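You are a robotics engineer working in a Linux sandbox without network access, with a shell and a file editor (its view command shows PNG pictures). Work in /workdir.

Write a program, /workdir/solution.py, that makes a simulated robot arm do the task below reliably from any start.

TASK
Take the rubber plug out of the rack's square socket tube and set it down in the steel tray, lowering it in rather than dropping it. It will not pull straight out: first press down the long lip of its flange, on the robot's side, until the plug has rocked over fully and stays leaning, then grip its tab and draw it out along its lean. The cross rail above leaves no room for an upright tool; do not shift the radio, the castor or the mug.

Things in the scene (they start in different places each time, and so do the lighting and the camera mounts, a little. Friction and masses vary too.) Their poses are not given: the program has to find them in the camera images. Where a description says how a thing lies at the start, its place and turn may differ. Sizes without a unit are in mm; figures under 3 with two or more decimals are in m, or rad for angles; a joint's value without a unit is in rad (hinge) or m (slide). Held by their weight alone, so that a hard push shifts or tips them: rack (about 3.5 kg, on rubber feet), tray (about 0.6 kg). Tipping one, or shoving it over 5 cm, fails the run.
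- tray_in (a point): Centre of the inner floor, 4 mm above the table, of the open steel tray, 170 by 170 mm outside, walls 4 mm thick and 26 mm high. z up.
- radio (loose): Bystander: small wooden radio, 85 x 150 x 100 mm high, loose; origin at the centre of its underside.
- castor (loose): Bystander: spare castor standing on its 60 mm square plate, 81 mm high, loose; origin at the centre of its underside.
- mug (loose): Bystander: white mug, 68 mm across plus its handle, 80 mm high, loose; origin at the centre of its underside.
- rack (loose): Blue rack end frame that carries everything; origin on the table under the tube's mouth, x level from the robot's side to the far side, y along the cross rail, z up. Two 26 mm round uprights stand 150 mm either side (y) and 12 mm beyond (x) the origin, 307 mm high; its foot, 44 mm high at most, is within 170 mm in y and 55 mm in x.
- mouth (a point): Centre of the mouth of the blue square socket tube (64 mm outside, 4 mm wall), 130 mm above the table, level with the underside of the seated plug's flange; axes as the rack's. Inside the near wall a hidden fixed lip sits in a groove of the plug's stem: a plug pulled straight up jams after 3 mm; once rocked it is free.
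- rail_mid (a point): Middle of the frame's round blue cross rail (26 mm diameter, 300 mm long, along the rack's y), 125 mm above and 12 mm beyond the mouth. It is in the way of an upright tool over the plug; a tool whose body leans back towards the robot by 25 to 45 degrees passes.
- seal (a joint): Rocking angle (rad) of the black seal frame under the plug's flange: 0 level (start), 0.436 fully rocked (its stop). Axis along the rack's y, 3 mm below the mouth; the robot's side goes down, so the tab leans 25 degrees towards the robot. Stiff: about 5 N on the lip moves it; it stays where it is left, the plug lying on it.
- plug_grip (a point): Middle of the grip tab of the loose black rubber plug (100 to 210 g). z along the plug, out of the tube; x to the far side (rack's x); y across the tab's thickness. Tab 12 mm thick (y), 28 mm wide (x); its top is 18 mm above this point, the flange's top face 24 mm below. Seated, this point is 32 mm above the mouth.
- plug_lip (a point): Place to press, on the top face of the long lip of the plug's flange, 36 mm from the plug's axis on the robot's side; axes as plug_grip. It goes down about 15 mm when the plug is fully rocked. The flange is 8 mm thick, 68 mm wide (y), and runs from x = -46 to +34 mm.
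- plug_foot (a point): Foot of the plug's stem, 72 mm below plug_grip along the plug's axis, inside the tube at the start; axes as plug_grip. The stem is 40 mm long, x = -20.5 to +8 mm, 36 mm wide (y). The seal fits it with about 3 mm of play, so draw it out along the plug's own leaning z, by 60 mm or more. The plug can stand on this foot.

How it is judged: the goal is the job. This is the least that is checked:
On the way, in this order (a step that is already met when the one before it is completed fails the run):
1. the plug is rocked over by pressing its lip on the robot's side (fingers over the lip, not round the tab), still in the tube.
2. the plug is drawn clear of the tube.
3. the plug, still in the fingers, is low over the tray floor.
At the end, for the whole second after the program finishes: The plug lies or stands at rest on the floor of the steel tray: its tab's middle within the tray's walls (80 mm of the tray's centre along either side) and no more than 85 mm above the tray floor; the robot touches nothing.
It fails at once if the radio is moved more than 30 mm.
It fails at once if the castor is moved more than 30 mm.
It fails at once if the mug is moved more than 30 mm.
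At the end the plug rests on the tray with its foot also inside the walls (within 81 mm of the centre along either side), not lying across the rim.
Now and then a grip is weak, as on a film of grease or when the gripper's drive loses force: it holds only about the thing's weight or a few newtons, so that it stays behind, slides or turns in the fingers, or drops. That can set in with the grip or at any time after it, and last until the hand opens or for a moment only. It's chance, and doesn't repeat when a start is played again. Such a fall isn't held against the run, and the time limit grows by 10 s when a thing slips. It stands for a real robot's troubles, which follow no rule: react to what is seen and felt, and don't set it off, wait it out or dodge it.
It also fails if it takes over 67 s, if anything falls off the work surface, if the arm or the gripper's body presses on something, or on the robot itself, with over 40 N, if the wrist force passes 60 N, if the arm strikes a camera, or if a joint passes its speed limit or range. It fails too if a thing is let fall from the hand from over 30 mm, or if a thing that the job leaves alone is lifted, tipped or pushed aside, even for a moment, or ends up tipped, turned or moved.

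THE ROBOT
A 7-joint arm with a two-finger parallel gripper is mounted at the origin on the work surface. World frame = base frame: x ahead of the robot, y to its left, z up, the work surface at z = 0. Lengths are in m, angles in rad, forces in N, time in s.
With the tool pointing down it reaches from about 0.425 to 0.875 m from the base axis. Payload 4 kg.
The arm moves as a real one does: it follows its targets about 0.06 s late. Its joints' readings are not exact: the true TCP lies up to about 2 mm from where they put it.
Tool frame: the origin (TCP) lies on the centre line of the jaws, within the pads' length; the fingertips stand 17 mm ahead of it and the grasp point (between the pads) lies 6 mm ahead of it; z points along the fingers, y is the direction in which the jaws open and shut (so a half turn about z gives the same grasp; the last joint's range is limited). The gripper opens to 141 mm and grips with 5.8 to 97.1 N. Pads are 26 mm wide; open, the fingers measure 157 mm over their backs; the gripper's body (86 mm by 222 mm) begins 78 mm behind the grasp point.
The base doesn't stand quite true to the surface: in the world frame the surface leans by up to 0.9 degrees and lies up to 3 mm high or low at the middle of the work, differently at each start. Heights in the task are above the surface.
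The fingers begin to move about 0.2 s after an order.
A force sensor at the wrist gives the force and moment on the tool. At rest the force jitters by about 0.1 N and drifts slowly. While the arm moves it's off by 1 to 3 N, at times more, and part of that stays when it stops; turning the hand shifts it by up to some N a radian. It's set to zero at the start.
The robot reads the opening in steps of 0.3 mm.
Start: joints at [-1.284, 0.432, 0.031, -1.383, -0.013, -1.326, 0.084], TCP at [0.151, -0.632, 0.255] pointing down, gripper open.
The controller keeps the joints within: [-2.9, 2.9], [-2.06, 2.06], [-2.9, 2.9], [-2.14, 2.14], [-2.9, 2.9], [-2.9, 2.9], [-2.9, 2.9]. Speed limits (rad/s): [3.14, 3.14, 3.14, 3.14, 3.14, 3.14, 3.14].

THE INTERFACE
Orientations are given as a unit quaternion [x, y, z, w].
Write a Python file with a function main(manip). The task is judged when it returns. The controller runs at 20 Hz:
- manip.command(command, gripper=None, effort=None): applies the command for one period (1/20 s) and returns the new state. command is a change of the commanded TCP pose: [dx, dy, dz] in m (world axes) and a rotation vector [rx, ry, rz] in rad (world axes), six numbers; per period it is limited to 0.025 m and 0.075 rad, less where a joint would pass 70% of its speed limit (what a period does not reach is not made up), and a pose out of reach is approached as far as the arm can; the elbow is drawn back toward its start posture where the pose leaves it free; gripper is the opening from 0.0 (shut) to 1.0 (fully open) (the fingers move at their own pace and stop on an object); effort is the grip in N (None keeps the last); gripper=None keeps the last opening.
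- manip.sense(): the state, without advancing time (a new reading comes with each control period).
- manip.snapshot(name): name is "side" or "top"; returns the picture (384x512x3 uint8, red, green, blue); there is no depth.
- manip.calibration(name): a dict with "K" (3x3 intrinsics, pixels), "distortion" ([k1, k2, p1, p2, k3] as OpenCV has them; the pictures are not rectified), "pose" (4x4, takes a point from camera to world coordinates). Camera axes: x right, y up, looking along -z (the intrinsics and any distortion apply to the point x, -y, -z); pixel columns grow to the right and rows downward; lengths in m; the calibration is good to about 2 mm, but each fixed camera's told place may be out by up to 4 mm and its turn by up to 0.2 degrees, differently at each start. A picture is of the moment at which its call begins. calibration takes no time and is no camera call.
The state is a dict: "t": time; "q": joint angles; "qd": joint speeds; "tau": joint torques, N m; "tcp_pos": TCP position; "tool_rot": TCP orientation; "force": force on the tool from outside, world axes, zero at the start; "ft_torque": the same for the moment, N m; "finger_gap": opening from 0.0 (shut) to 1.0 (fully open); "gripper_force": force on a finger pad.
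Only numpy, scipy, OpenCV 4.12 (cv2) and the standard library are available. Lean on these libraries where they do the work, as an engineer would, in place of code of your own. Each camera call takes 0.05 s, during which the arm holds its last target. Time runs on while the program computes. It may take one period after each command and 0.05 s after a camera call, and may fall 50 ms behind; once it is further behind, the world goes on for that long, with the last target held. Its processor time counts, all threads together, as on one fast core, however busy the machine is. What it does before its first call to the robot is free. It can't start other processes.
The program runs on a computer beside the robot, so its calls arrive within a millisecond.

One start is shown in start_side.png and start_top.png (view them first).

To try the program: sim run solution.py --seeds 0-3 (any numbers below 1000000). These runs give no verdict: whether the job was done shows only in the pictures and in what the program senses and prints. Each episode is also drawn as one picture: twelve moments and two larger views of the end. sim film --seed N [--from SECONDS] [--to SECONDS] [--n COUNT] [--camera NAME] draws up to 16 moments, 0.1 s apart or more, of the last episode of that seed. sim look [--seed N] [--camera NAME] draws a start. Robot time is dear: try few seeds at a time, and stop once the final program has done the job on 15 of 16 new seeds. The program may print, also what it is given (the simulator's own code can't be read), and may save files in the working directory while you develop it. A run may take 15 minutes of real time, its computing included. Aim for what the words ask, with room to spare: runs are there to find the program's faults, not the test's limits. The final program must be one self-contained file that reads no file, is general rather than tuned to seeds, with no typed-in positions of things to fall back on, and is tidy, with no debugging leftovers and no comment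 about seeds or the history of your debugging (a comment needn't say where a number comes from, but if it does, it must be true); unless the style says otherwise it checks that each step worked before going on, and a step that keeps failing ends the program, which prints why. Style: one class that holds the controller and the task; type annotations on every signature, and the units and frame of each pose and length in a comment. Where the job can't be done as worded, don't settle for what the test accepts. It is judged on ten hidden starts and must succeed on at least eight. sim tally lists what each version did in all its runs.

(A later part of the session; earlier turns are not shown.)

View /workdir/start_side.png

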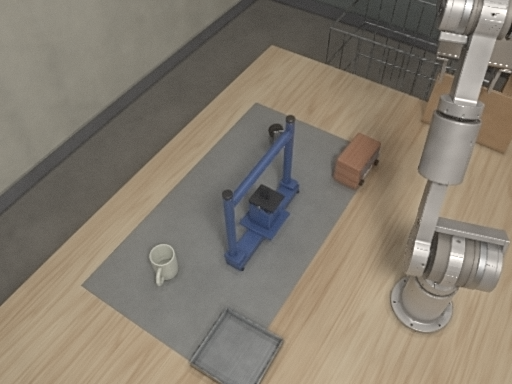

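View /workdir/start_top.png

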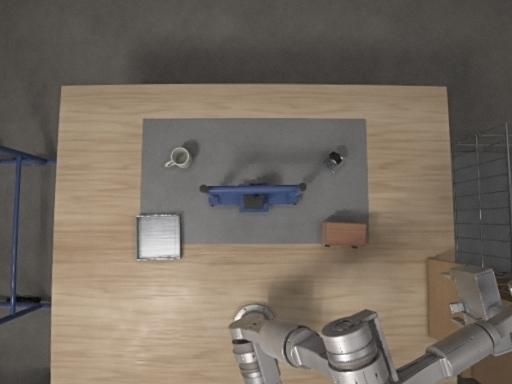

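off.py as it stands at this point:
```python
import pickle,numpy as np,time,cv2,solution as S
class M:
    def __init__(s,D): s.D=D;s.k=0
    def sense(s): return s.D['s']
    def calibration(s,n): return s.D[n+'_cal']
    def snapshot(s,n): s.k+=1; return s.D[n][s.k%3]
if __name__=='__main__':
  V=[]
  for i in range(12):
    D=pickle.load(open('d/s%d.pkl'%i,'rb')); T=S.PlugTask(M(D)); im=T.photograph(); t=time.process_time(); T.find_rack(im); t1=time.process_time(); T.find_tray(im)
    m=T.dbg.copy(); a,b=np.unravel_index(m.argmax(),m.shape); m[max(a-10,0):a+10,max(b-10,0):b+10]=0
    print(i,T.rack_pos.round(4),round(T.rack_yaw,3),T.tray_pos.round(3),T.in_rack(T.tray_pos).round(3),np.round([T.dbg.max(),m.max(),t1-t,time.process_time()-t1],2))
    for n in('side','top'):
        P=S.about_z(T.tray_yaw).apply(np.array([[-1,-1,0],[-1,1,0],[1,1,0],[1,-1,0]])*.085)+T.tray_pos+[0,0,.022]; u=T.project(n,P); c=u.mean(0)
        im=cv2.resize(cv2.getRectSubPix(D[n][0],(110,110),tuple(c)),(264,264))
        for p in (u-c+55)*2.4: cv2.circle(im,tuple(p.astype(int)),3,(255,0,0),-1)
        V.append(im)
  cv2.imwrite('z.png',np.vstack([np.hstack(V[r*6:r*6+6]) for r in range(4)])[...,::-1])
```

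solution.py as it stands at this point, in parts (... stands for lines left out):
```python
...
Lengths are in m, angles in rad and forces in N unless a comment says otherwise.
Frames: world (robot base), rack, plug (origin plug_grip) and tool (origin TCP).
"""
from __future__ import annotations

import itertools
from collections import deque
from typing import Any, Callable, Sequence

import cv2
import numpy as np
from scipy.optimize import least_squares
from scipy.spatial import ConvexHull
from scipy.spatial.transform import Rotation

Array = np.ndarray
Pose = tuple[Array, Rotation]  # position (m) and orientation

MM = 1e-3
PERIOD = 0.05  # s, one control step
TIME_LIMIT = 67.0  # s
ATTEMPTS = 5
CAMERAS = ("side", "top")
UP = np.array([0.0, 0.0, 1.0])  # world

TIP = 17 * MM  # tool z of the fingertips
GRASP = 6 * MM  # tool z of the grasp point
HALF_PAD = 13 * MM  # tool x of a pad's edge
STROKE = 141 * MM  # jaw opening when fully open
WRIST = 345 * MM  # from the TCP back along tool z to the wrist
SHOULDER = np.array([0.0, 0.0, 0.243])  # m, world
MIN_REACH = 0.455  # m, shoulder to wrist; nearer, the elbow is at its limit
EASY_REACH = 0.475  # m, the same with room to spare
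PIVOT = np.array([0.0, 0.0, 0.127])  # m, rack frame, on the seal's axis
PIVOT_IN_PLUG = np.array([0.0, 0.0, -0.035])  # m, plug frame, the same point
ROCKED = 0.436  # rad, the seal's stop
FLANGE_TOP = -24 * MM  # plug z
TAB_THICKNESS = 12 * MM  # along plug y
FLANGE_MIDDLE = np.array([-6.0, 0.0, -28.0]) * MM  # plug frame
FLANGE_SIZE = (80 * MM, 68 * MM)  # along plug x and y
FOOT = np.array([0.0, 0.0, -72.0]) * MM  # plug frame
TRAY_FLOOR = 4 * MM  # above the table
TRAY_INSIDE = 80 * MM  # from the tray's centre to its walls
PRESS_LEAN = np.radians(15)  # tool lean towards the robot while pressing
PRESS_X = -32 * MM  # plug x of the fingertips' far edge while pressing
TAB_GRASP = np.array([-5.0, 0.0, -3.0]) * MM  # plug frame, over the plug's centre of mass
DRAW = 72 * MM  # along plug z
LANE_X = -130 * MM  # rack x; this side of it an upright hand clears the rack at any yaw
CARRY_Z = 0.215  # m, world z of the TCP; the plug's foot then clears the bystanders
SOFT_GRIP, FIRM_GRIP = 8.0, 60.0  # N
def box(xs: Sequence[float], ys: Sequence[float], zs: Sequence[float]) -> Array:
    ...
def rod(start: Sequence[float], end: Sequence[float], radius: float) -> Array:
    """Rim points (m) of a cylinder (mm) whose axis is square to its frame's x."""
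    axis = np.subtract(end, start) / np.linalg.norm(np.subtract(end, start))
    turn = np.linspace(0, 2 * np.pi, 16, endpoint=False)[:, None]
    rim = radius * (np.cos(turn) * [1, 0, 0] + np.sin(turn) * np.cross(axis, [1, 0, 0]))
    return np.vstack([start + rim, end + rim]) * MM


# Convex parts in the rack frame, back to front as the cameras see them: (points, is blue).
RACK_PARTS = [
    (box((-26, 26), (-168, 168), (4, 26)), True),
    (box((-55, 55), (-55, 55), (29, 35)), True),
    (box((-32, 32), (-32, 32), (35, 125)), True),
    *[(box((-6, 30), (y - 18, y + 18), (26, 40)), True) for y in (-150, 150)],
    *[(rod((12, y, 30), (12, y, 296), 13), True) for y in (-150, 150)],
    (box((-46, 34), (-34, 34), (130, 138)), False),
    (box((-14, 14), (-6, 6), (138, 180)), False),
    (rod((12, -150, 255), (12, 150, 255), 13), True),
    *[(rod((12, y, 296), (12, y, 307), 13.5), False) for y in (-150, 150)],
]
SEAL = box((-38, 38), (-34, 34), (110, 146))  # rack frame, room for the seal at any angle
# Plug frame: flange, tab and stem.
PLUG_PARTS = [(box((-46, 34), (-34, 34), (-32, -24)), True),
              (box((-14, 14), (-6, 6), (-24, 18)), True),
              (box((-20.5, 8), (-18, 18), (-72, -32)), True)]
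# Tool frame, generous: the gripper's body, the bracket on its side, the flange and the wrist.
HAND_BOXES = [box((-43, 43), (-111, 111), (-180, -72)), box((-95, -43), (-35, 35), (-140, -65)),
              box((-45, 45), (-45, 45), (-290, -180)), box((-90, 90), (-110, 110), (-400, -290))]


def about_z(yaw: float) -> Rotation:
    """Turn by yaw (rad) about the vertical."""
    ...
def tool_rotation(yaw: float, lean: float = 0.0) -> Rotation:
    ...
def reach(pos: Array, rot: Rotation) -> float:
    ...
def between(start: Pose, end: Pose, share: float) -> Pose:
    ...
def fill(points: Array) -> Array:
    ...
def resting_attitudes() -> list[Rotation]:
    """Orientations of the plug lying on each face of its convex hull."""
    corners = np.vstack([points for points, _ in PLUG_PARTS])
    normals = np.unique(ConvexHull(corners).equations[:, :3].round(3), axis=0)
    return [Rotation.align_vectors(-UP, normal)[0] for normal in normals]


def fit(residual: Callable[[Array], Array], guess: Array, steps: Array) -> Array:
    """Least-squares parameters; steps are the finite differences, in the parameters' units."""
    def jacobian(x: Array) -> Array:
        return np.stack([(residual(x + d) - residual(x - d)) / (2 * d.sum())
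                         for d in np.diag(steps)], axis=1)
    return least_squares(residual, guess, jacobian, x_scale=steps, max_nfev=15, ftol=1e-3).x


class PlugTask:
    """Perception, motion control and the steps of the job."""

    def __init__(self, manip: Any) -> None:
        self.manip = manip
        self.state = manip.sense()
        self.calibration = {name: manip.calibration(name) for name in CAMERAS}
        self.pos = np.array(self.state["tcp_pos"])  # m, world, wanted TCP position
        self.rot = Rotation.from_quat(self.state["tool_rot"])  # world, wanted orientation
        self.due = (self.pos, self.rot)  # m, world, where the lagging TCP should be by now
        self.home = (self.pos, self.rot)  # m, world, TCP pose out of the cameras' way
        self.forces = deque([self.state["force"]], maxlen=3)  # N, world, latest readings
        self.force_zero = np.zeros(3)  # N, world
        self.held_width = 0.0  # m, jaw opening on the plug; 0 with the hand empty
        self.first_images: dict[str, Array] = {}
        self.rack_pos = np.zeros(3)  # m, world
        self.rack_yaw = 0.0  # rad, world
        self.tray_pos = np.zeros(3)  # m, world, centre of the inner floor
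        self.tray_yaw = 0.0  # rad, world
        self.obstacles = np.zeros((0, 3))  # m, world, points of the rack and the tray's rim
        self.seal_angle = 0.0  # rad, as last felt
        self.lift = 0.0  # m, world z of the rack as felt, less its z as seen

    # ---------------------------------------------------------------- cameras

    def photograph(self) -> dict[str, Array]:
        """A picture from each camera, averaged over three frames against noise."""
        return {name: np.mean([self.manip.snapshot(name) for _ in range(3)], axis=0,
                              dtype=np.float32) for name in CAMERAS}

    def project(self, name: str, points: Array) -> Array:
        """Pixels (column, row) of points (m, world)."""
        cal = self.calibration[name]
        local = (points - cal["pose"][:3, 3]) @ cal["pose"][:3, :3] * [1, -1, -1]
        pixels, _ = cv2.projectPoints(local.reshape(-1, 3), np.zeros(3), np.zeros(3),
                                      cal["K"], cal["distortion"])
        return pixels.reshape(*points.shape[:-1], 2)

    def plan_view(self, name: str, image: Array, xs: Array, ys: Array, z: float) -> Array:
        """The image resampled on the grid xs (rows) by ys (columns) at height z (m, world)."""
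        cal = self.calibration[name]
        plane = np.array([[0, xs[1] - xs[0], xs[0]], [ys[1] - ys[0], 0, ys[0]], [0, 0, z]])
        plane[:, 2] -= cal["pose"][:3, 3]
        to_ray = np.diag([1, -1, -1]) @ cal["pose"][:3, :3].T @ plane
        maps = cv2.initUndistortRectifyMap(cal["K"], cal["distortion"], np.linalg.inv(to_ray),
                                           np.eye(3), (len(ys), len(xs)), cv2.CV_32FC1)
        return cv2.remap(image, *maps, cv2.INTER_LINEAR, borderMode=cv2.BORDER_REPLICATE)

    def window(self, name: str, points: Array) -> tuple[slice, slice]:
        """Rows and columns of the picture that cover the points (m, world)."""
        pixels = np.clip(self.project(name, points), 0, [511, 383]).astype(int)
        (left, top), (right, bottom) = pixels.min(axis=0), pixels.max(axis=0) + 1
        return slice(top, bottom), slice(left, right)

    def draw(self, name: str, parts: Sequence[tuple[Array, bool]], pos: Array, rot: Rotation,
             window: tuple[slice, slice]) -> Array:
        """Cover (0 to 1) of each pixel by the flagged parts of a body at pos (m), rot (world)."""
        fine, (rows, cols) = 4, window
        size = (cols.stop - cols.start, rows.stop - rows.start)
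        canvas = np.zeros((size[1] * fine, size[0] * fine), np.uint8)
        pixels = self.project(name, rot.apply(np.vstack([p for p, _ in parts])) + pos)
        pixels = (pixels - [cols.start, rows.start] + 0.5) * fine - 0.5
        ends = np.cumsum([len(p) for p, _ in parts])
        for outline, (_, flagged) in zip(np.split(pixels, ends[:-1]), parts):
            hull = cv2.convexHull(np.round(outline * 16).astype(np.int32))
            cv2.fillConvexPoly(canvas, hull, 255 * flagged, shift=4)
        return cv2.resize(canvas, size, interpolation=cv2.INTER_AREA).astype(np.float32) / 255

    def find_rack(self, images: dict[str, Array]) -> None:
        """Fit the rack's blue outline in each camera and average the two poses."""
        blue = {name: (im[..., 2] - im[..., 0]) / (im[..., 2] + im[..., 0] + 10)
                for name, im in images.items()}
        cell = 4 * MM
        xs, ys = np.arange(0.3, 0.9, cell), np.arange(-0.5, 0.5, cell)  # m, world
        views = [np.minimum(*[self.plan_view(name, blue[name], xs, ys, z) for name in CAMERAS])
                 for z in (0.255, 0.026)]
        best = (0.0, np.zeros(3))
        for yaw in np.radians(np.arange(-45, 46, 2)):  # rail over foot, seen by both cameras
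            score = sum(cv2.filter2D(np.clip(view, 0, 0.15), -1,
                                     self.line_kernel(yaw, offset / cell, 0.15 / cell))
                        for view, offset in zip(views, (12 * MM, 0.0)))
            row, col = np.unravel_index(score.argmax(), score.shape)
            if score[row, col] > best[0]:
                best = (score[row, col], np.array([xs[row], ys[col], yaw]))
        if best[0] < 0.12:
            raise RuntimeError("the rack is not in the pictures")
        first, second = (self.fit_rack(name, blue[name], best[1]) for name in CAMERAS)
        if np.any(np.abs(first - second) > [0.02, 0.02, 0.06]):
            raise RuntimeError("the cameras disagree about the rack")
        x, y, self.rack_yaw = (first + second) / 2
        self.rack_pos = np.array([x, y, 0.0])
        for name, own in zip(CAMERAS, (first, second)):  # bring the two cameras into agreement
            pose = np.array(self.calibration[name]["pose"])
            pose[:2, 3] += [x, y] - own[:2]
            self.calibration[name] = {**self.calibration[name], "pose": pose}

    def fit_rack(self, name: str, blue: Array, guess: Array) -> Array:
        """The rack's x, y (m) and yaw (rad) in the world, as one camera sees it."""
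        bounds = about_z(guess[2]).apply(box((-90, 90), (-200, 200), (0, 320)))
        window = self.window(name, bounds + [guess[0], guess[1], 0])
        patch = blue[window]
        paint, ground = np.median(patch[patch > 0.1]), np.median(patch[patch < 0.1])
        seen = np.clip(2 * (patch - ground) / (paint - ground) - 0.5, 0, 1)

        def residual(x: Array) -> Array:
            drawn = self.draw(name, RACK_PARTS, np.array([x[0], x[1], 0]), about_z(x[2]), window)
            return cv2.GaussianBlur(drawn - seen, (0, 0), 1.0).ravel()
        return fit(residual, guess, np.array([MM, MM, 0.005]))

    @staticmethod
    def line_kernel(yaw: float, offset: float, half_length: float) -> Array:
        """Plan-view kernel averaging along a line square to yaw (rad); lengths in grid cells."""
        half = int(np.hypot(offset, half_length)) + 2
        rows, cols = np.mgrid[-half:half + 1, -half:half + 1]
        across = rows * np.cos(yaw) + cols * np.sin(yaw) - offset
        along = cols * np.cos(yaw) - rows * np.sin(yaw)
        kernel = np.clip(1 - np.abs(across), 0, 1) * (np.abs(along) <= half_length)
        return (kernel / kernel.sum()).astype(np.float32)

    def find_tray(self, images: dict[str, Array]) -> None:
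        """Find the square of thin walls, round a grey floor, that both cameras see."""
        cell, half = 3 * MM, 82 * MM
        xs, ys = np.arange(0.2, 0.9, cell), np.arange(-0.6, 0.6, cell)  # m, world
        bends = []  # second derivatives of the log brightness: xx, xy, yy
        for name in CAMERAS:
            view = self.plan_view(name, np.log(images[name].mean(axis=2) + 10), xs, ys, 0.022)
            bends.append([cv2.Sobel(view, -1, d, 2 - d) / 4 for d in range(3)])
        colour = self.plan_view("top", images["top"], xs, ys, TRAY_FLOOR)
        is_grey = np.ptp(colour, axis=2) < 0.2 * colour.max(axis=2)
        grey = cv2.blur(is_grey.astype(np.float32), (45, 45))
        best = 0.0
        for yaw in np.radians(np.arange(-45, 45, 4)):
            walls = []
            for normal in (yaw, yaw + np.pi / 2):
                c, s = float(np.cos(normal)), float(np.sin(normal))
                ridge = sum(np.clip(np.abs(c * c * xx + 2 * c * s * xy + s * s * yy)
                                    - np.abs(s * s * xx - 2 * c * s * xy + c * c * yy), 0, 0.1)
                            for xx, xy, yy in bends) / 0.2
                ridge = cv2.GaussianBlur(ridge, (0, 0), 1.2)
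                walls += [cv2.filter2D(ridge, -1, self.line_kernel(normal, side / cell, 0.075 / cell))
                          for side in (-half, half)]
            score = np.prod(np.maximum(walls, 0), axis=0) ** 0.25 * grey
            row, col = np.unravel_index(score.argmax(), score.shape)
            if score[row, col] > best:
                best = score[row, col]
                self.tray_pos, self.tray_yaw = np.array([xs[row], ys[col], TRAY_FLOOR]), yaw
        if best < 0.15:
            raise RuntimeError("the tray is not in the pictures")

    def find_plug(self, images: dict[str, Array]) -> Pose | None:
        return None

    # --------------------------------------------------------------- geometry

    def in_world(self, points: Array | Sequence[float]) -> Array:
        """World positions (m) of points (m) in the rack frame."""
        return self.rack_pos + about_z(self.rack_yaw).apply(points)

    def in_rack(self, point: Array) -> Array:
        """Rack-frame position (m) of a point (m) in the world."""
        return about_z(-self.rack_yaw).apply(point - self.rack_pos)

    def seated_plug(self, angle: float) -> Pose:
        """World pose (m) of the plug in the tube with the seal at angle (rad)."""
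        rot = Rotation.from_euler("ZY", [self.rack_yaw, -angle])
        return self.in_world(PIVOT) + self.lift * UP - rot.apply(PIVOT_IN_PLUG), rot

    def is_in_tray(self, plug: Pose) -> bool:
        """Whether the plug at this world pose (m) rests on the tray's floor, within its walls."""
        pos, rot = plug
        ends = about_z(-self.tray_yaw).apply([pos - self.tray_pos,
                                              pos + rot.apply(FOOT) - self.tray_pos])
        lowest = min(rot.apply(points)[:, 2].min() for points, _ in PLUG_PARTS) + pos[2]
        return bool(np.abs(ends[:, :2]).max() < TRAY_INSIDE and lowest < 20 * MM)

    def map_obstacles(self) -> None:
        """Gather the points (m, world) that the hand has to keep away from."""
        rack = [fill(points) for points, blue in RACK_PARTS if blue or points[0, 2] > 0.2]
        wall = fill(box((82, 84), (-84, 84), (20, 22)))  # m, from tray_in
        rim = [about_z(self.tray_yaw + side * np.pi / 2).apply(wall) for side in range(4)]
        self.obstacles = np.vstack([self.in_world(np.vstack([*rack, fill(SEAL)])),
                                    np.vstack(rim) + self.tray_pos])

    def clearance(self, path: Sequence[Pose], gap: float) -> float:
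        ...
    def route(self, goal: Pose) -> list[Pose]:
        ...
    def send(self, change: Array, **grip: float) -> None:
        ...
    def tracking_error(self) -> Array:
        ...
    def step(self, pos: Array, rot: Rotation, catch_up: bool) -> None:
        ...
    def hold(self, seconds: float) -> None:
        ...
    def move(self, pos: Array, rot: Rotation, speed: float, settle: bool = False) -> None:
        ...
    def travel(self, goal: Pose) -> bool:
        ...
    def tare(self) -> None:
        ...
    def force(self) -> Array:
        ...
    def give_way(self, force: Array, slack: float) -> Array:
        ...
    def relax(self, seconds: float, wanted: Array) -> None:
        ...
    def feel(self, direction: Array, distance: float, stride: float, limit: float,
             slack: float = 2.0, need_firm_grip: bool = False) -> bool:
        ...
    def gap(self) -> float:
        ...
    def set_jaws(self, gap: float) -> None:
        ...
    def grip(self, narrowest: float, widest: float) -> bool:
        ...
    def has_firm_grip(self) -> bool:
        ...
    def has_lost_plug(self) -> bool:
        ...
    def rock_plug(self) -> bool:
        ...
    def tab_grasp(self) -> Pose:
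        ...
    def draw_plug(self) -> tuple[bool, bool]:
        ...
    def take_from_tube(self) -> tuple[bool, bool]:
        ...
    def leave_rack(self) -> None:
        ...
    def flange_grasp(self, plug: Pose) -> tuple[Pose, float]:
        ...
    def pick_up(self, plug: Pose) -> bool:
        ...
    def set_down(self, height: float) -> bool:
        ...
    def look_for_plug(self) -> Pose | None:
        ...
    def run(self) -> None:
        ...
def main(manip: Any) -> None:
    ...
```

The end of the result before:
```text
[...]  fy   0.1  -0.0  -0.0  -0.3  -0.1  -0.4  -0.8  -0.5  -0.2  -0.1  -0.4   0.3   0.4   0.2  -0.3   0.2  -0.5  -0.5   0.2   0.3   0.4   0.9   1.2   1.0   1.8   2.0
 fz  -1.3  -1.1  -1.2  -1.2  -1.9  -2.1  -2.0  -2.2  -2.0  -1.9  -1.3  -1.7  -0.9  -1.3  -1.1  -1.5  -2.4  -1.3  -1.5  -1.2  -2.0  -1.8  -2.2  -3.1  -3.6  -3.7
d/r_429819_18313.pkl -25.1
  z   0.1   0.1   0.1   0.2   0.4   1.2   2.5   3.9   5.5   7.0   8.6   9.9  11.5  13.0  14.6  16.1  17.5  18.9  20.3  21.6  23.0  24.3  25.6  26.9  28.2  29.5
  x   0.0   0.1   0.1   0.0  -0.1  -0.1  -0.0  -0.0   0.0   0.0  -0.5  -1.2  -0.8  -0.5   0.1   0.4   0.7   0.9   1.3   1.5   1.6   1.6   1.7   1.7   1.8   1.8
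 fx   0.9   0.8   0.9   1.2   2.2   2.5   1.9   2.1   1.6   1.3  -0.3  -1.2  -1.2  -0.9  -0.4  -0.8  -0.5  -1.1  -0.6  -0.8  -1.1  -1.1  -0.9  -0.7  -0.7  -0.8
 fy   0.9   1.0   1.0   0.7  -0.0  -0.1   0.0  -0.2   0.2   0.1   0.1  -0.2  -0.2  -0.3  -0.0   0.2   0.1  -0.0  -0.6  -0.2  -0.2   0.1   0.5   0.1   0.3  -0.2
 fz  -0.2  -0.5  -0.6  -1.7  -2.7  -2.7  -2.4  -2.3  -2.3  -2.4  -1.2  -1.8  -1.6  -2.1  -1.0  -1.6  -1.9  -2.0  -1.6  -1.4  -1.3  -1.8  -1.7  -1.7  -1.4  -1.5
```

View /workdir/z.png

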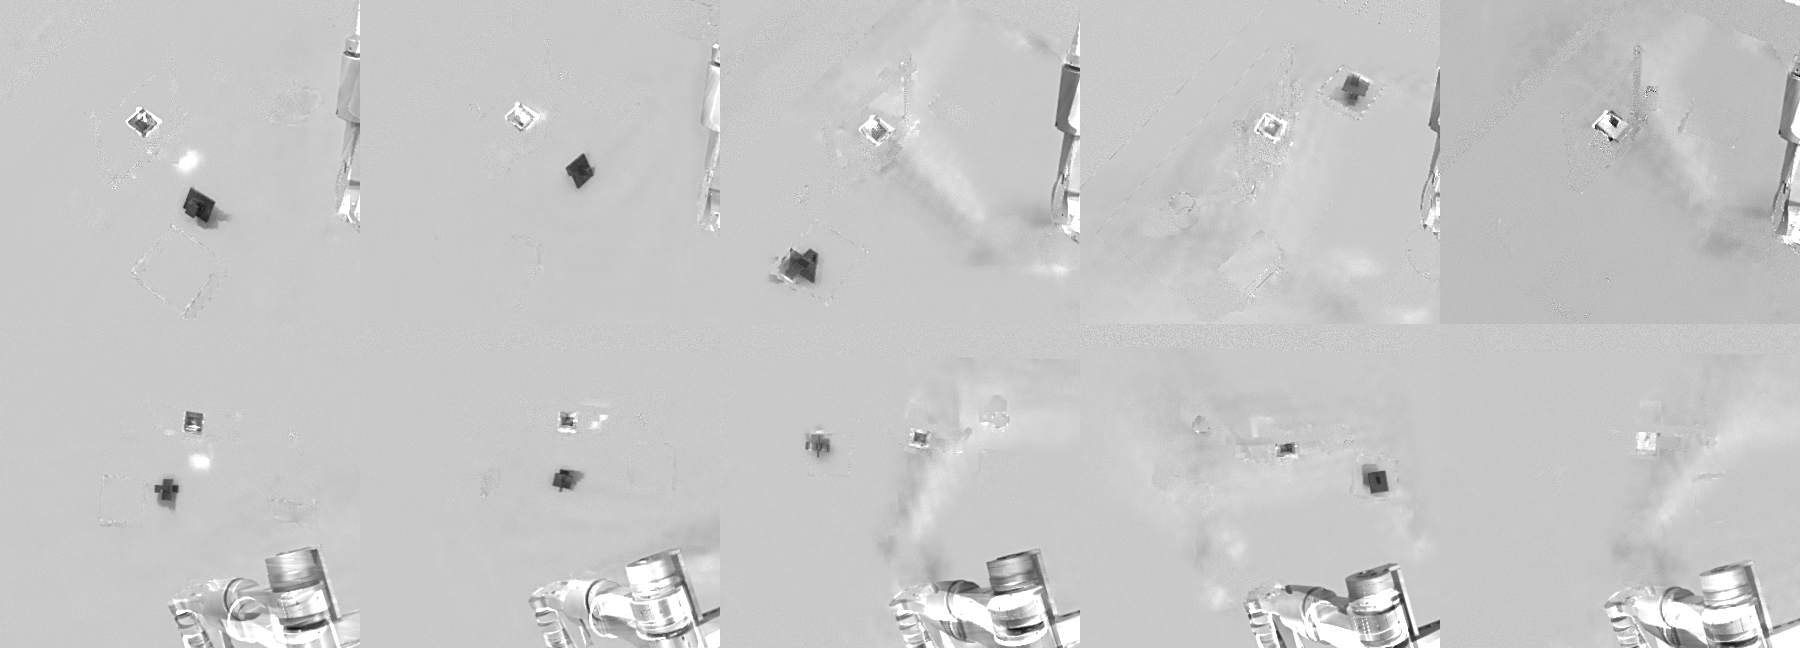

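```bash
cd /workdir; python3 - <<'E'
s=open('solution.py').read()
def rep(a,b,new):
    global s
    i=s.index(a); j=s.index(b,i); s=s[:i]+new+s[j:]
def sub(a,b):
    global s
    assert s.count(a)==1,(a,s.count(a)); s=s.replace(a,b)
rep("    def find_plug(","    # --------------------------------------------------------------- geometry",'''    def find_bystanders(self, images: dict[str, Array]) -> None:
        """Points (m, world) where both cameras see something stand out from the table."""
        xs, ys = np.arange(0.2, 0.9, 6 * MM), np.arange(-0.6, 0.6, 6 * MM)  # m, world
        standing = np.ones((len(xs), len(ys)), bool)
        for name in CAMERAS:
            view = self.plan_view(name, images[name], xs, ys, 0.07)
            ground = cv2.medianBlur(view.astype(np.uint8), 41)
            standing &= np.abs(np.log((view + 5) / (ground + 5.0))).max(axis=2) > 0.25
        rows, cols = np.nonzero(standing)
        self.bystanders = np.vstack([np.c_[xs[rows], ys[cols], np.full(len(rows), z)]
                                     for z in (0.05, 0.095)])

    def find_plug(self, images: dict[str, Array]) -> Pose | None:
        """World pose (m) of the loose plug, from what has gone dark since the first pictures."""
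        darker = {}
        for name in CAMERAS:
            ratio = (images[name].mean(axis=2) + 3) / (self.first_images[name].mean(axis=2) + 3)
            darker[name] = np.clip((0.78 - ratio) / 0.26, 0, 1)
            darker[name][self.window(name, self.in_world(SEAL))] = 0
        cell = 4 * MM
        xs, ys = np.arange(0.2, 0.9, cell), np.arange(-0.65, 0.65, cell)  # m, world
        views = [cv2.blur(self.plan_view(name, darker[name], xs, ys, 0.04), (15, 15))
                 for name in CAMERAS]
        both = np.sqrt(np.maximum(views[0] * views[1], 0))
        if both.max() < 0.2:
            return None
        row, col = np.unravel_index(both.argmax(), both.shape)
        return self.fit_plug(darker, np.array([xs[row], ys[col], 0.0]))

    def fit_plug(self, darker: dict[str, Array], spot: Array) -> Pose:
        """World pose (m) of the plug near spot (m, world) whose outline matches both cameras."""
        bounds = spot + box((-75, 75), (-75, 75), (0, 100))
        windows = {name: self.window(name, bounds) for name in CAMERAS}

        def pose(rest: Rotation, x: Array) -> Pose:
            """x: shift in x, y (m), yaw (rad), then rise (m) and tilts (rad) from lying at rest."""
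            dx, dy, yaw, rise, tilt_x, tilt_y = np.r_[x, np.zeros(6 - len(x))]
            rot = Rotation.from_euler("XYZ", [tilt_x, tilt_y, yaw]) * rest
            pos = spot + [dx, dy, 0] - rot.apply(FLANGE_MIDDLE)
            return np.r_[pos[:2], rise - rot.apply(PLUG_CORNERS)[:, 2].min()], rot

        def residual(rest: Rotation, x: Array) -> Array:
            plug = pose(rest, x)
            misfit = [cv2.GaussianBlur(self.draw(name, PLUG_PARTS, *plug, window)
                                       - darker[name][window], (0, 0), 0.8).ravel()
                      for name, window in windows.items()]
            return np.concatenate([*misfit, x[3:4] / (8 * MM), x[4:] / 0.25])

        def misfit(guess: tuple[Rotation, Array]) -> float:
            return float(np.sum(residual(*guess) ** 2))

        guesses = [(rest, np.array([0, 0, yaw])) for rest in resting_attitudes()
                   for yaw in np.radians(np.arange(0, 360, 20))]
        steps = np.array([MM, MM, 0.04, MM, 0.04, 0.04])
        for keep, size in ((14, 3), (4, 6)):
            guesses = [(rest, fit(partial(residual, rest), np.r_[x, np.zeros(size - len(x))],
                                  steps[:size]))
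                       for rest, x in sorted(guesses, key=misfit)[:keep]]
        return pose(*min(guesses, key=misfit))

''')
sub("from typing import","from functools import partial\nfrom typing import")
sub("# Tool frame, generous","PLUG_CORNERS = np.vstack([points for points, _ in PLUG_PARTS])\n# Tool frame, generous")
sub('''    corners = np.vstack([points for points, _ in PLUG_PARTS])
    normals = np.unique(ConvexHull(corners)''','''    normals = np.unique(ConvexHull(PLUG_CORNERS)''')
sub("lowest = min(rot.apply(points)[:, 2].min() for points, _ in PLUG_PARTS) + pos[2]","lowest = pos[2] + rot.apply(PLUG_CORNERS)[:, 2].min()")
sub("        self.seal_angle = 0.0","        self.bystanders = np.zeros((0, 3))  # m, world, rough points of all else that stands\n        self.seal_angle = 0.0")
open('solution.py','w').write(s)
E
cat > off2.py <<'E'
import pickle,numpy as np,time,cv2,glob,sys,solution as S
from off import M
V=[]
print(len(S.resting_attitudes()))
for f in sys.argv[1:]:
    D=pickle.load(open(f,'rb')); I={n:[p[2] for p in D['P'] if p[1]==n] for n in S.CAMERAS}
    T=S.PlugTask(M(dict(s=D['L'][0],side_cal=D['cal']['side'],top_cal=D['cal']['top'])))
    g=lambda k:{n:np.mean(I[n][3*k:3*k+3],0,dtype=np.float32) for n in I}
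    T.first_images=g(0); T.find_rack(g(0)); T.find_tray(g(0)); T.map_obstacles()
    for k in range(1,len(I['top'])//3):
        t=time.process_time(); p=T.find_plug(g(k)); print(f,k,round(time.process_time()-t,2),p and (T.in_rack(p[0]).round(3),p[1].as_matrix()[2].round(2),T.is_in_tray(p)))
        if p is None: continue
        col=[]
        for n in I:
            c=T.project(n,p[0][None]+p[1].apply(S.FLANGE_MIDDLE))[0]; w=64 if n=='side' else 48; z=320/w
            im=cv2.resize(cv2.getRectSubPix(g(k)[n].astype(np.uint8),(w,w),tuple(c)),(320,320),interpolation=cv2.INTER_CUBIC); im=(255*(im/255)**.7).astype(np.uint8)
            for P,_ in S.PLUG_PARTS:
                u=(T.project(n,p[1].apply(P)+p[0])-c)*z+159.5; cv2.polylines(im,[cv2.convexHull(u.round().astype(np.int32))],True,(255,60,0),1,cv2.LINE_AA)
            col.append(im)
        V.append(np.vstack(col))
while len(V)%6 and len(V)>6: V.append(V[0]*0)
cv2.imwrite('z.png',np.vstack([np.hstack(V[i:i+6]) for i in range(0,len(V),6)])[...,::-1])
E
OPENBLAS_NUM_THREADS=1 python3 off2.py d/r_*; python3 - <<'E'
import pickle,numpy as np,cv2,solution as S
from off import M
V=[]
for i in range(12):
    D=pickle.load(open('d/s%d.pkl'%i,'rb')); T=S.PlugTask(M(D)); im=T.photograph(); T.find_bystanders(im)
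    v=cv2.resize(D['top'][0],None,fx=2,fy=2)
    for u in T.project('top',T.bystanders[:len(T.bystanders)//2]+[0,0,.02]): cv2.circle(v,tuple((u*2+.5).astype(int)),1,(255,0,0),-1)
    V.append(v[180:620,190:830])
cv2.imwrite('z2.png',np.vstack([np.hstack(V[i:i+3]) for i in range(0,12,3)])[...,::-1])
E
```

View /workdir/z.png

View /workdir/z2.png

```text
14
d/r_366942_18309.pkl 1 0.79 (array([-0.25 ,  0.045,  0.002]), array([-0.05,  0.75, -0.66]), False)
d/r_388083_18313.pkl 1 0.59 (array([-0.234, -0.001,  0.05 ]), array([ 0.85, -0.02,  0.53]), False)
d/r_391145_18307.pkl 1 1.01 (array([-0.096,  0.358,  0.017]), array([-0.05,  0.92, -0.4 ]), True)
d/r_416624_18335.pkl 1 0.63 (array([-0.136, -0.346,  0.016]), array([ 0.15, -0.73, -0.67]), True)
d/r_429819_18313.pkl 1 0.03 None
```

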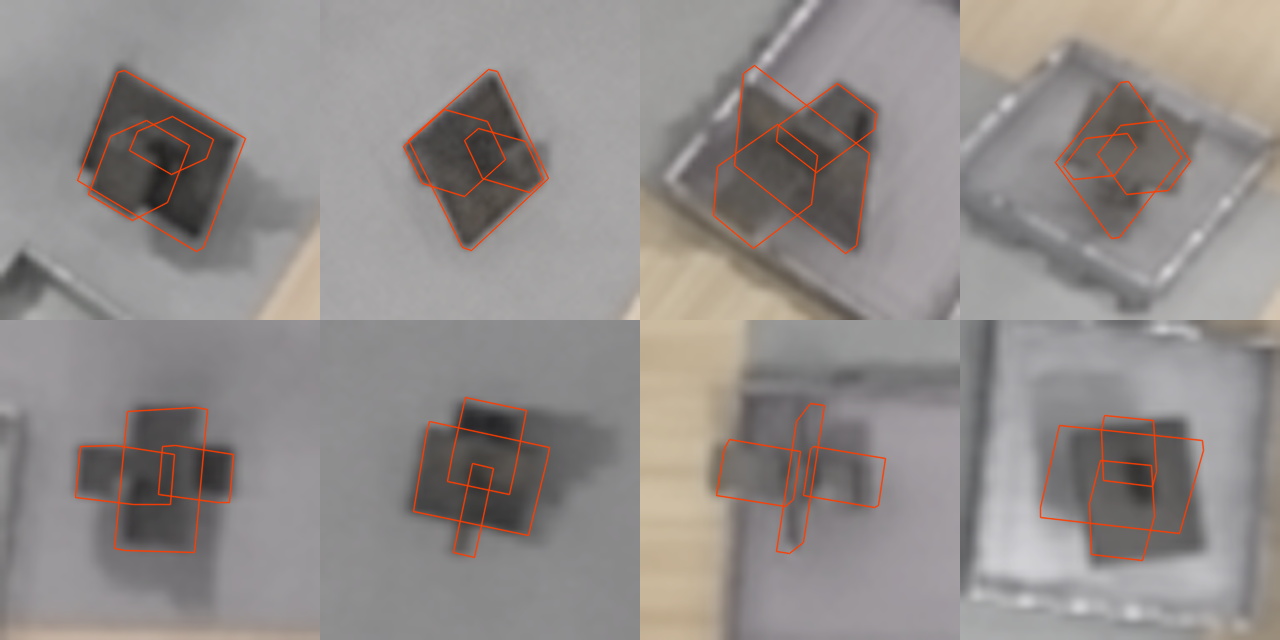

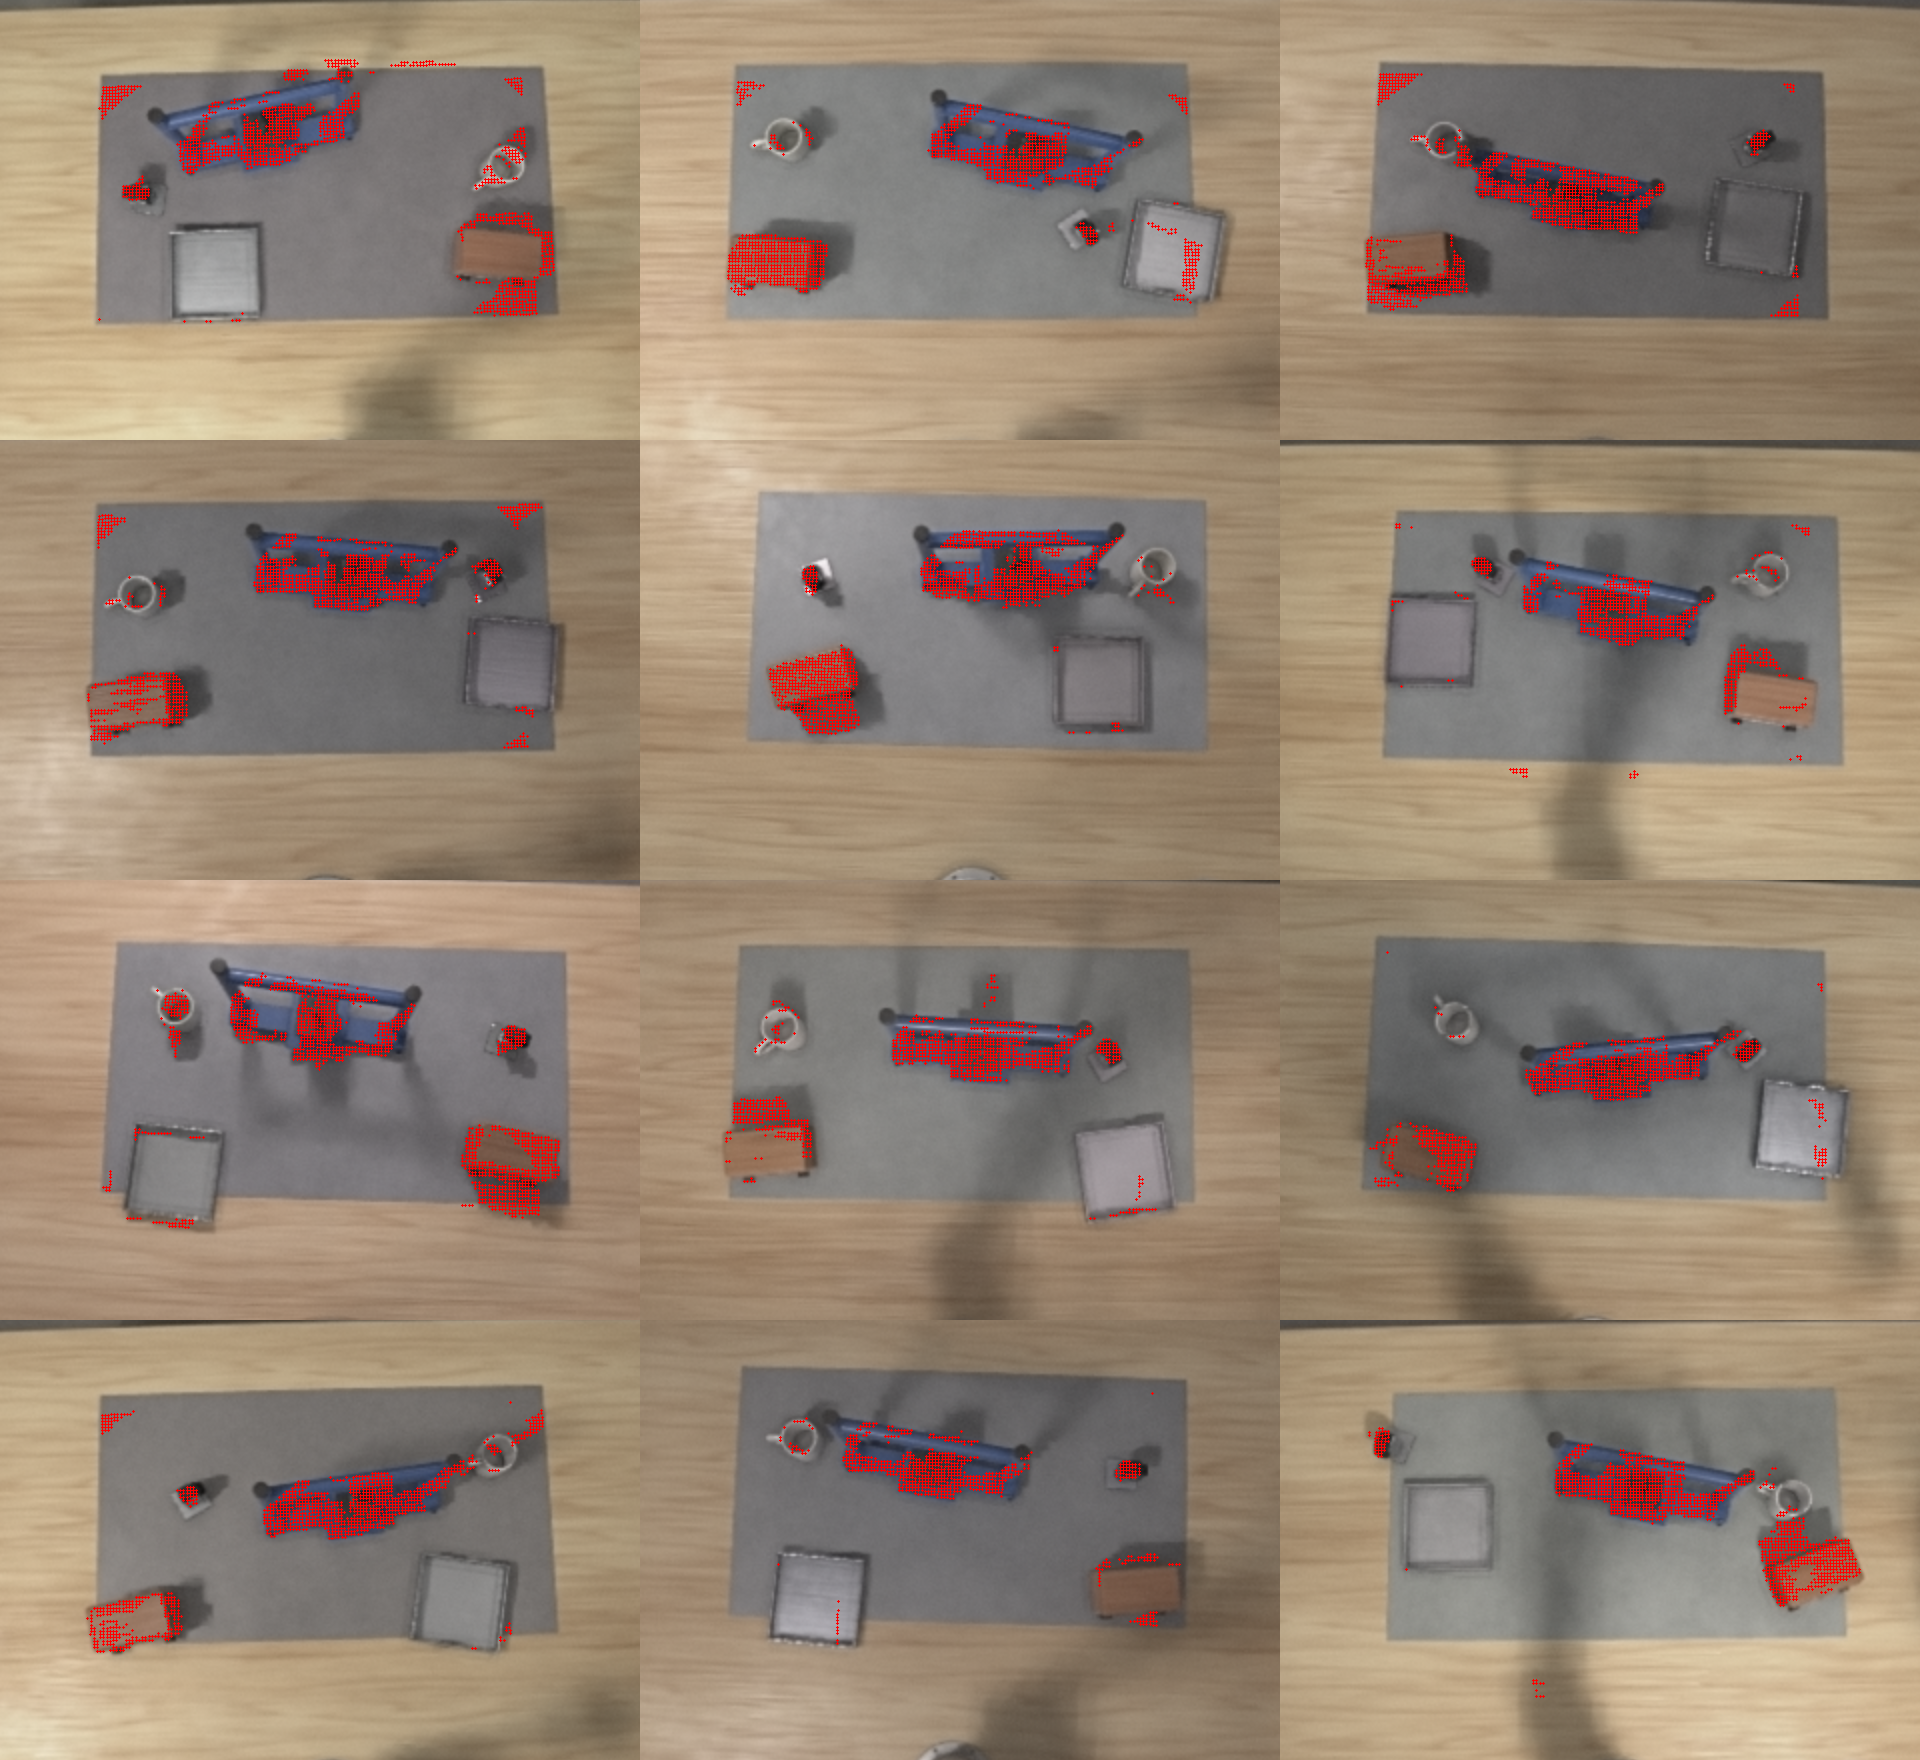

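```bash
cd /workdir; python3 - <<'E'
s=open('solution.py').read()
def rep(a,b,new):
    global s
    i=s.index(a); j=s.index(b,i); s=s[:i]+new+s[j:]
def sub(a,b):
    global s
    assert s.count(a)==1,(a,s.count(a)); s=s.replace(a,b)
rep("    def draw(","    def find_rack(",'''    def draw(self, name: str, parts: Sequence[Part], pos: Array, rot: Rotation,
             window: Window) -> Array:
        """Window of a picture (colours 0 to 1) of parts, back to front, at pos (m), rot (world)."""
        fine, (rows, cols) = 3, window
        size = (cols.stop - cols.start, rows.stop - rows.start)
        canvas = np.zeros((size[1] * fine, size[0] * fine, len(parts[0][1])), np.uint8)
        pixels = self.project(name, np.vstack([p for p, _ in parts]) @ rot.as_matrix().T + pos)
        pixels = (pixels - [cols.start, rows.start] + 0.5) * fine - 0.5
        outlines, first = np.round(pixels * 16).astype(np.int32), 0
        for points, colour in parts:
            hull = cv2.convexHull(outlines[first:first + len(points)])
            cv2.fillConvexPoly(canvas, hull, colour, shift=4)
            first += len(points)
        return cv2.resize(canvas, size, interpolation=cv2.INTER_AREA).astype(np.float32) / 255

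''')
sub("-> tuple[slice, slice]:","-> Window:")
sub("# position (m) and orientation\n","# position (m) and orientation\nPart = tuple[Array, tuple[int, ...]]  # points (m) of a convex shape, and its colour in a drawing\nWindow = tuple[slice, slice]  # rows and columns of a picture\n")
rep("# Convex parts in the rack frame","SEAL =",'''# Rack frame, with the seated plug, back to front as the cameras see them.
BLUE, BLACK = (255,), (0,)
RACK_PARTS = [
    (box((-26, 26), (-168, 168), (4, 26)), BLUE),
    (box((-55, 55), (-55, 55), (29, 35)), BLUE),
    (box((-32, 32), (-32, 32), (35, 125)), BLUE),
    *[(box((-6, 30), (y - 18, y + 18), (26, 40)), BLUE) for y in (-150, 150)],
    *[(rod((12, y, 30), (12, y, 307), 13), BLUE) for y in (-150, 150)],
    (box((-46, 34), (-34, 34), (130, 138)), BLACK),
    (box((-14, 14), (-6, 6), (138, 180)), BLACK),
    (rod((12, -150, 255), (12, 150, 255), 13), BLUE),
    *[(rod((12, y, 296), (12, y, 307), 13.5), BLACK) for y in (-150, 150)],
]
''')
sub("if blue or points[0, 2] > 0.2]","if colour == BLUE]"); sub("for points, blue in RACK_PARTS","for points, colour in RACK_PARTS")
rep("# Plug frame: flange","# Tool frame, generous",'''# Plug frame: stem, flange and tab.
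PLUG_BOXES = [box((-20.5, 8), (-18, 18), (-72, -32)), box((-46, 34), (-34, 34), (-32, -24)),
              box((-14, 14), (-6, 6), (-24, 18))]
PLUG_CORNERS = np.vstack(PLUG_BOXES)
''')
sub('''def fit(residual''','''@cache
def plug_faces(sides: tuple[bool, ...]) -> list[Part]:
    """Faces (plug frame) seen from the plus (True) or minus side of each plug axis, back to
    front, with one colour channel for each axis."""
    faces = []
    for corners in PLUG_BOXES if sides[2] else PLUG_BOXES[::-1]:
        for axis, colour in enumerate([(255, 0, 0), (0, 255, 0), (0, 0, 255)]):
            level = corners[:, axis].max() if sides[axis] else corners[:, axis].min()
            faces.append((corners[corners[:, axis] == level], colour))
    return faces


def fit(residual''')
sub("import partial","import cache, partial")
rep("    def find_plug(","    # --------------------------------------------------------------- geometry",'''    def find_plug(self, images: dict[str, Array]) -> Pose | None:
        """World pose (m) of the loose plug, from what has gone dark since the first pictures."""
        cell = 4 * MM
        xs, ys = np.arange(0.2, 0.9, cell), np.arange(-0.65, 0.65, cell)  # m, world
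        greys, both = {}, 1.0
        for name in CAMERAS:
            before, now = (im[name].mean(axis=2) + 3 for im in (self.first_images, images))
            mouth = self.window(name, self.in_world(SEAL))
            now[mouth] = before[mouth]
            darker = np.clip((0.8 - now / before) / 0.3, 0, 1)
            both = both * cv2.blur(self.plan_view(name, darker, xs, ys, 0.04), (15, 15))
            greys[name] = (before, now)
        if both.max() < 0.04:
            return None
        row, col = np.unravel_index(both.argmax(), both.shape)
        return self.fit_plug(greys, np.array([xs[row], ys[col], 0.0]))

    def plug_misfit(self, name: str, plug: Pose, window: Window, before: Array, now: Array) -> Array:
        """How far each pixel of now is from the plug (m, world), evenly shaded, laid over before."""
        eye = (self.calibration[name]["pose"][:3, 3] - plug[0]) @ plug[1].as_matrix()
        drawn = self.draw(name, plug_faces(tuple(eye > FLANGE_MIDDLE)), *plug, window)
        cover = cv2.GaussianBlur(drawn, (3, 3), 0.6).reshape(-1, 3)
        before, now = before[window].ravel(), now[window].ravel()
        level, ground = before.mean(), (1 - cover.sum(axis=1)) * before
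        shades = (now - ground) @ cover**3 / (np.sum(cover**4, axis=0) + 1e-3)
        error = now - ground - cover @ np.clip(shades, 0.1 * level, 0.72 * level)
        error -= 0.7 * np.clip(error, -0.35 * ground, 0)  # a shadow explains some darkening
        return np.arctan(error / (0.2 * level))

    def fit_plug(self, greys: dict[str, tuple[Array, Array]], spot: Array) -> Pose:
        """World pose (m) of the plug near spot (m, world) that best explains both pictures."""
        bounds = spot + box((-70, 70), (-70, 70), (0, 100))
        windows = {name: self.window(name, bounds) for name in CAMERAS}

        def pose(rest: Rotation, x: Array) -> Pose:
            """x: shift in x, y (m) and yaw (rad), then rise (m) and tilts (rad) from rest; world."""
            dx, dy, yaw, rise, tilt_x, tilt_y = np.r_[x, np.zeros(6 - len(x))]
            rot = Rotation.from_euler("XYZ", [tilt_x, tilt_y, yaw]) * rest
            pos = spot + [dx, dy, 0] - rot.apply(FLANGE_MIDDLE)
            return np.r_[pos[:2], rise - rot.apply(PLUG_CORNERS)[:, 2].min()], rot

        def residual(rest: Rotation, x: Array) -> Array:
            plug = pose(rest, x)
            errors = [self.plug_misfit(name, plug, windows[name], *greys[name]) for name in CAMERAS]
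            return np.concatenate([*errors, x[3:4] / (5 * MM), x[4:] / 0.15])

        def cost(guess: tuple[Rotation, Array]) -> float:
            return float(np.sum(residual(*guess) ** 2))

        guesses = [(rest, np.array([0, 0, yaw])) for rest in resting_attitudes()
                   for yaw in np.radians(np.arange(0, 360, 20))]
        steps = np.array([1.5 * MM, 1.5 * MM, 0.05, 1.5 * MM, 0.05, 0.05])
        for keep, size, rounds in ((50, 3, 4), (12, 3, 8), (5, 6, 10)):
            guesses = [(rest, fit(partial(residual, rest), np.r_[x, np.zeros(size - len(x))],
                                  steps[:size], rounds))
                       for rest, x in sorted(guesses, key=cost)[:keep]]
        return pose(*min(guesses, key=cost))

''')
rep("def fit(residual","class PlugTask",'''def fit(residual: Callable[[Array], Array], guess: Array, steps: Array, rounds: int) -> Array:
    """Least-squares parameters; steps are the finite differences, in the parameters' units."""
    def scaled(x: Array) -> Array:
        return residual(guess + x * steps)

    def jacobian(x: Array) -> Array:
        return np.stack([(scaled(x + d) - scaled(x - d)) / 2 for d in np.eye(len(x))], axis=1)
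    best = least_squares(scaled, np.zeros(len(guess)), jacobian, x_scale=6.0,
                         max_nfev=rounds, ftol=1e-3)
    return guess + best.x * steps


''')
sub("np.array([MM, MM, 0.005]))","np.array([MM, MM, 0.005]), 15)")
sub('''        self.bystanders = np.vstack([np.c_[xs[rows], ys[cols], np.full(len(rows), z)]
                                     for z in (0.05, 0.095)])''','''        points = np.c_[xs[rows], ys[cols], np.zeros(len(rows))]
        on_rack = np.all(np.abs(self.in_rack(points)[:, :2]) < [0.075, 0.175], axis=1)
        on_tray = np.all(np.abs(self.in_tray(points)[:, :2]) < 0.1, axis=1)
        self.bystanders = np.vstack([points[~on_rack & ~on_tray] + z * UP for z in (0.05, 0.095)])''')
rep("    def in_rack(","    def seated_plug",'''    def in_rack(self, points: Array) -> Array:
        """Rack-frame positions (m) of points (m) in the world."""
        return about_z(-self.rack_yaw).apply(points - self.rack_pos)

    def in_tray(self, points: Array) -> Array:
        """Positions (m) from tray_in, along the tray's sides, of points (m) in the world."""
        return about_z(-self.tray_yaw).apply(points - self.tray_pos)

''')
sub('''about_z(-self.tray_yaw).apply([pos - self.tray_pos,
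                                              pos + rot.apply(FOOT) - self.tray_pos])''',"self.in_tray(np.array([pos, pos + rot.apply(FOOT)]))")
open('solution.py','w').write(s)
E
sed -i 's/for P,_ in S.PLUG_PARTS/for P in S.PLUG_BOXES/' off2.py; OPENBLAS_NUM_THREADS=1 python3 off2.py d/r_*
```

View /workdir/z.png

```text
14
d/r_366942_18309.pkl 1 3.52 (array([-0.248,  0.044,  0.008]), array([-0.02,  0.81, -0.59]), False)
d/r_388083_18313.pkl 1 2.49 (array([-0.236,  0.001,  0.051]), array([ 0.86, -0.01,  0.51]), False)
d/r_391145_18307.pkl 1 3.71 (array([-0.098,  0.359,  0.021]), array([-0.1 ,  0.87, -0.48]), True)
d/r_416624_18335.pkl 1 2.97 (array([-0.152, -0.341,  0.071]), array([-0.04,  0.11,  0.99]), True)
d/r_429819_18313.pkl 1 0.02 None
```

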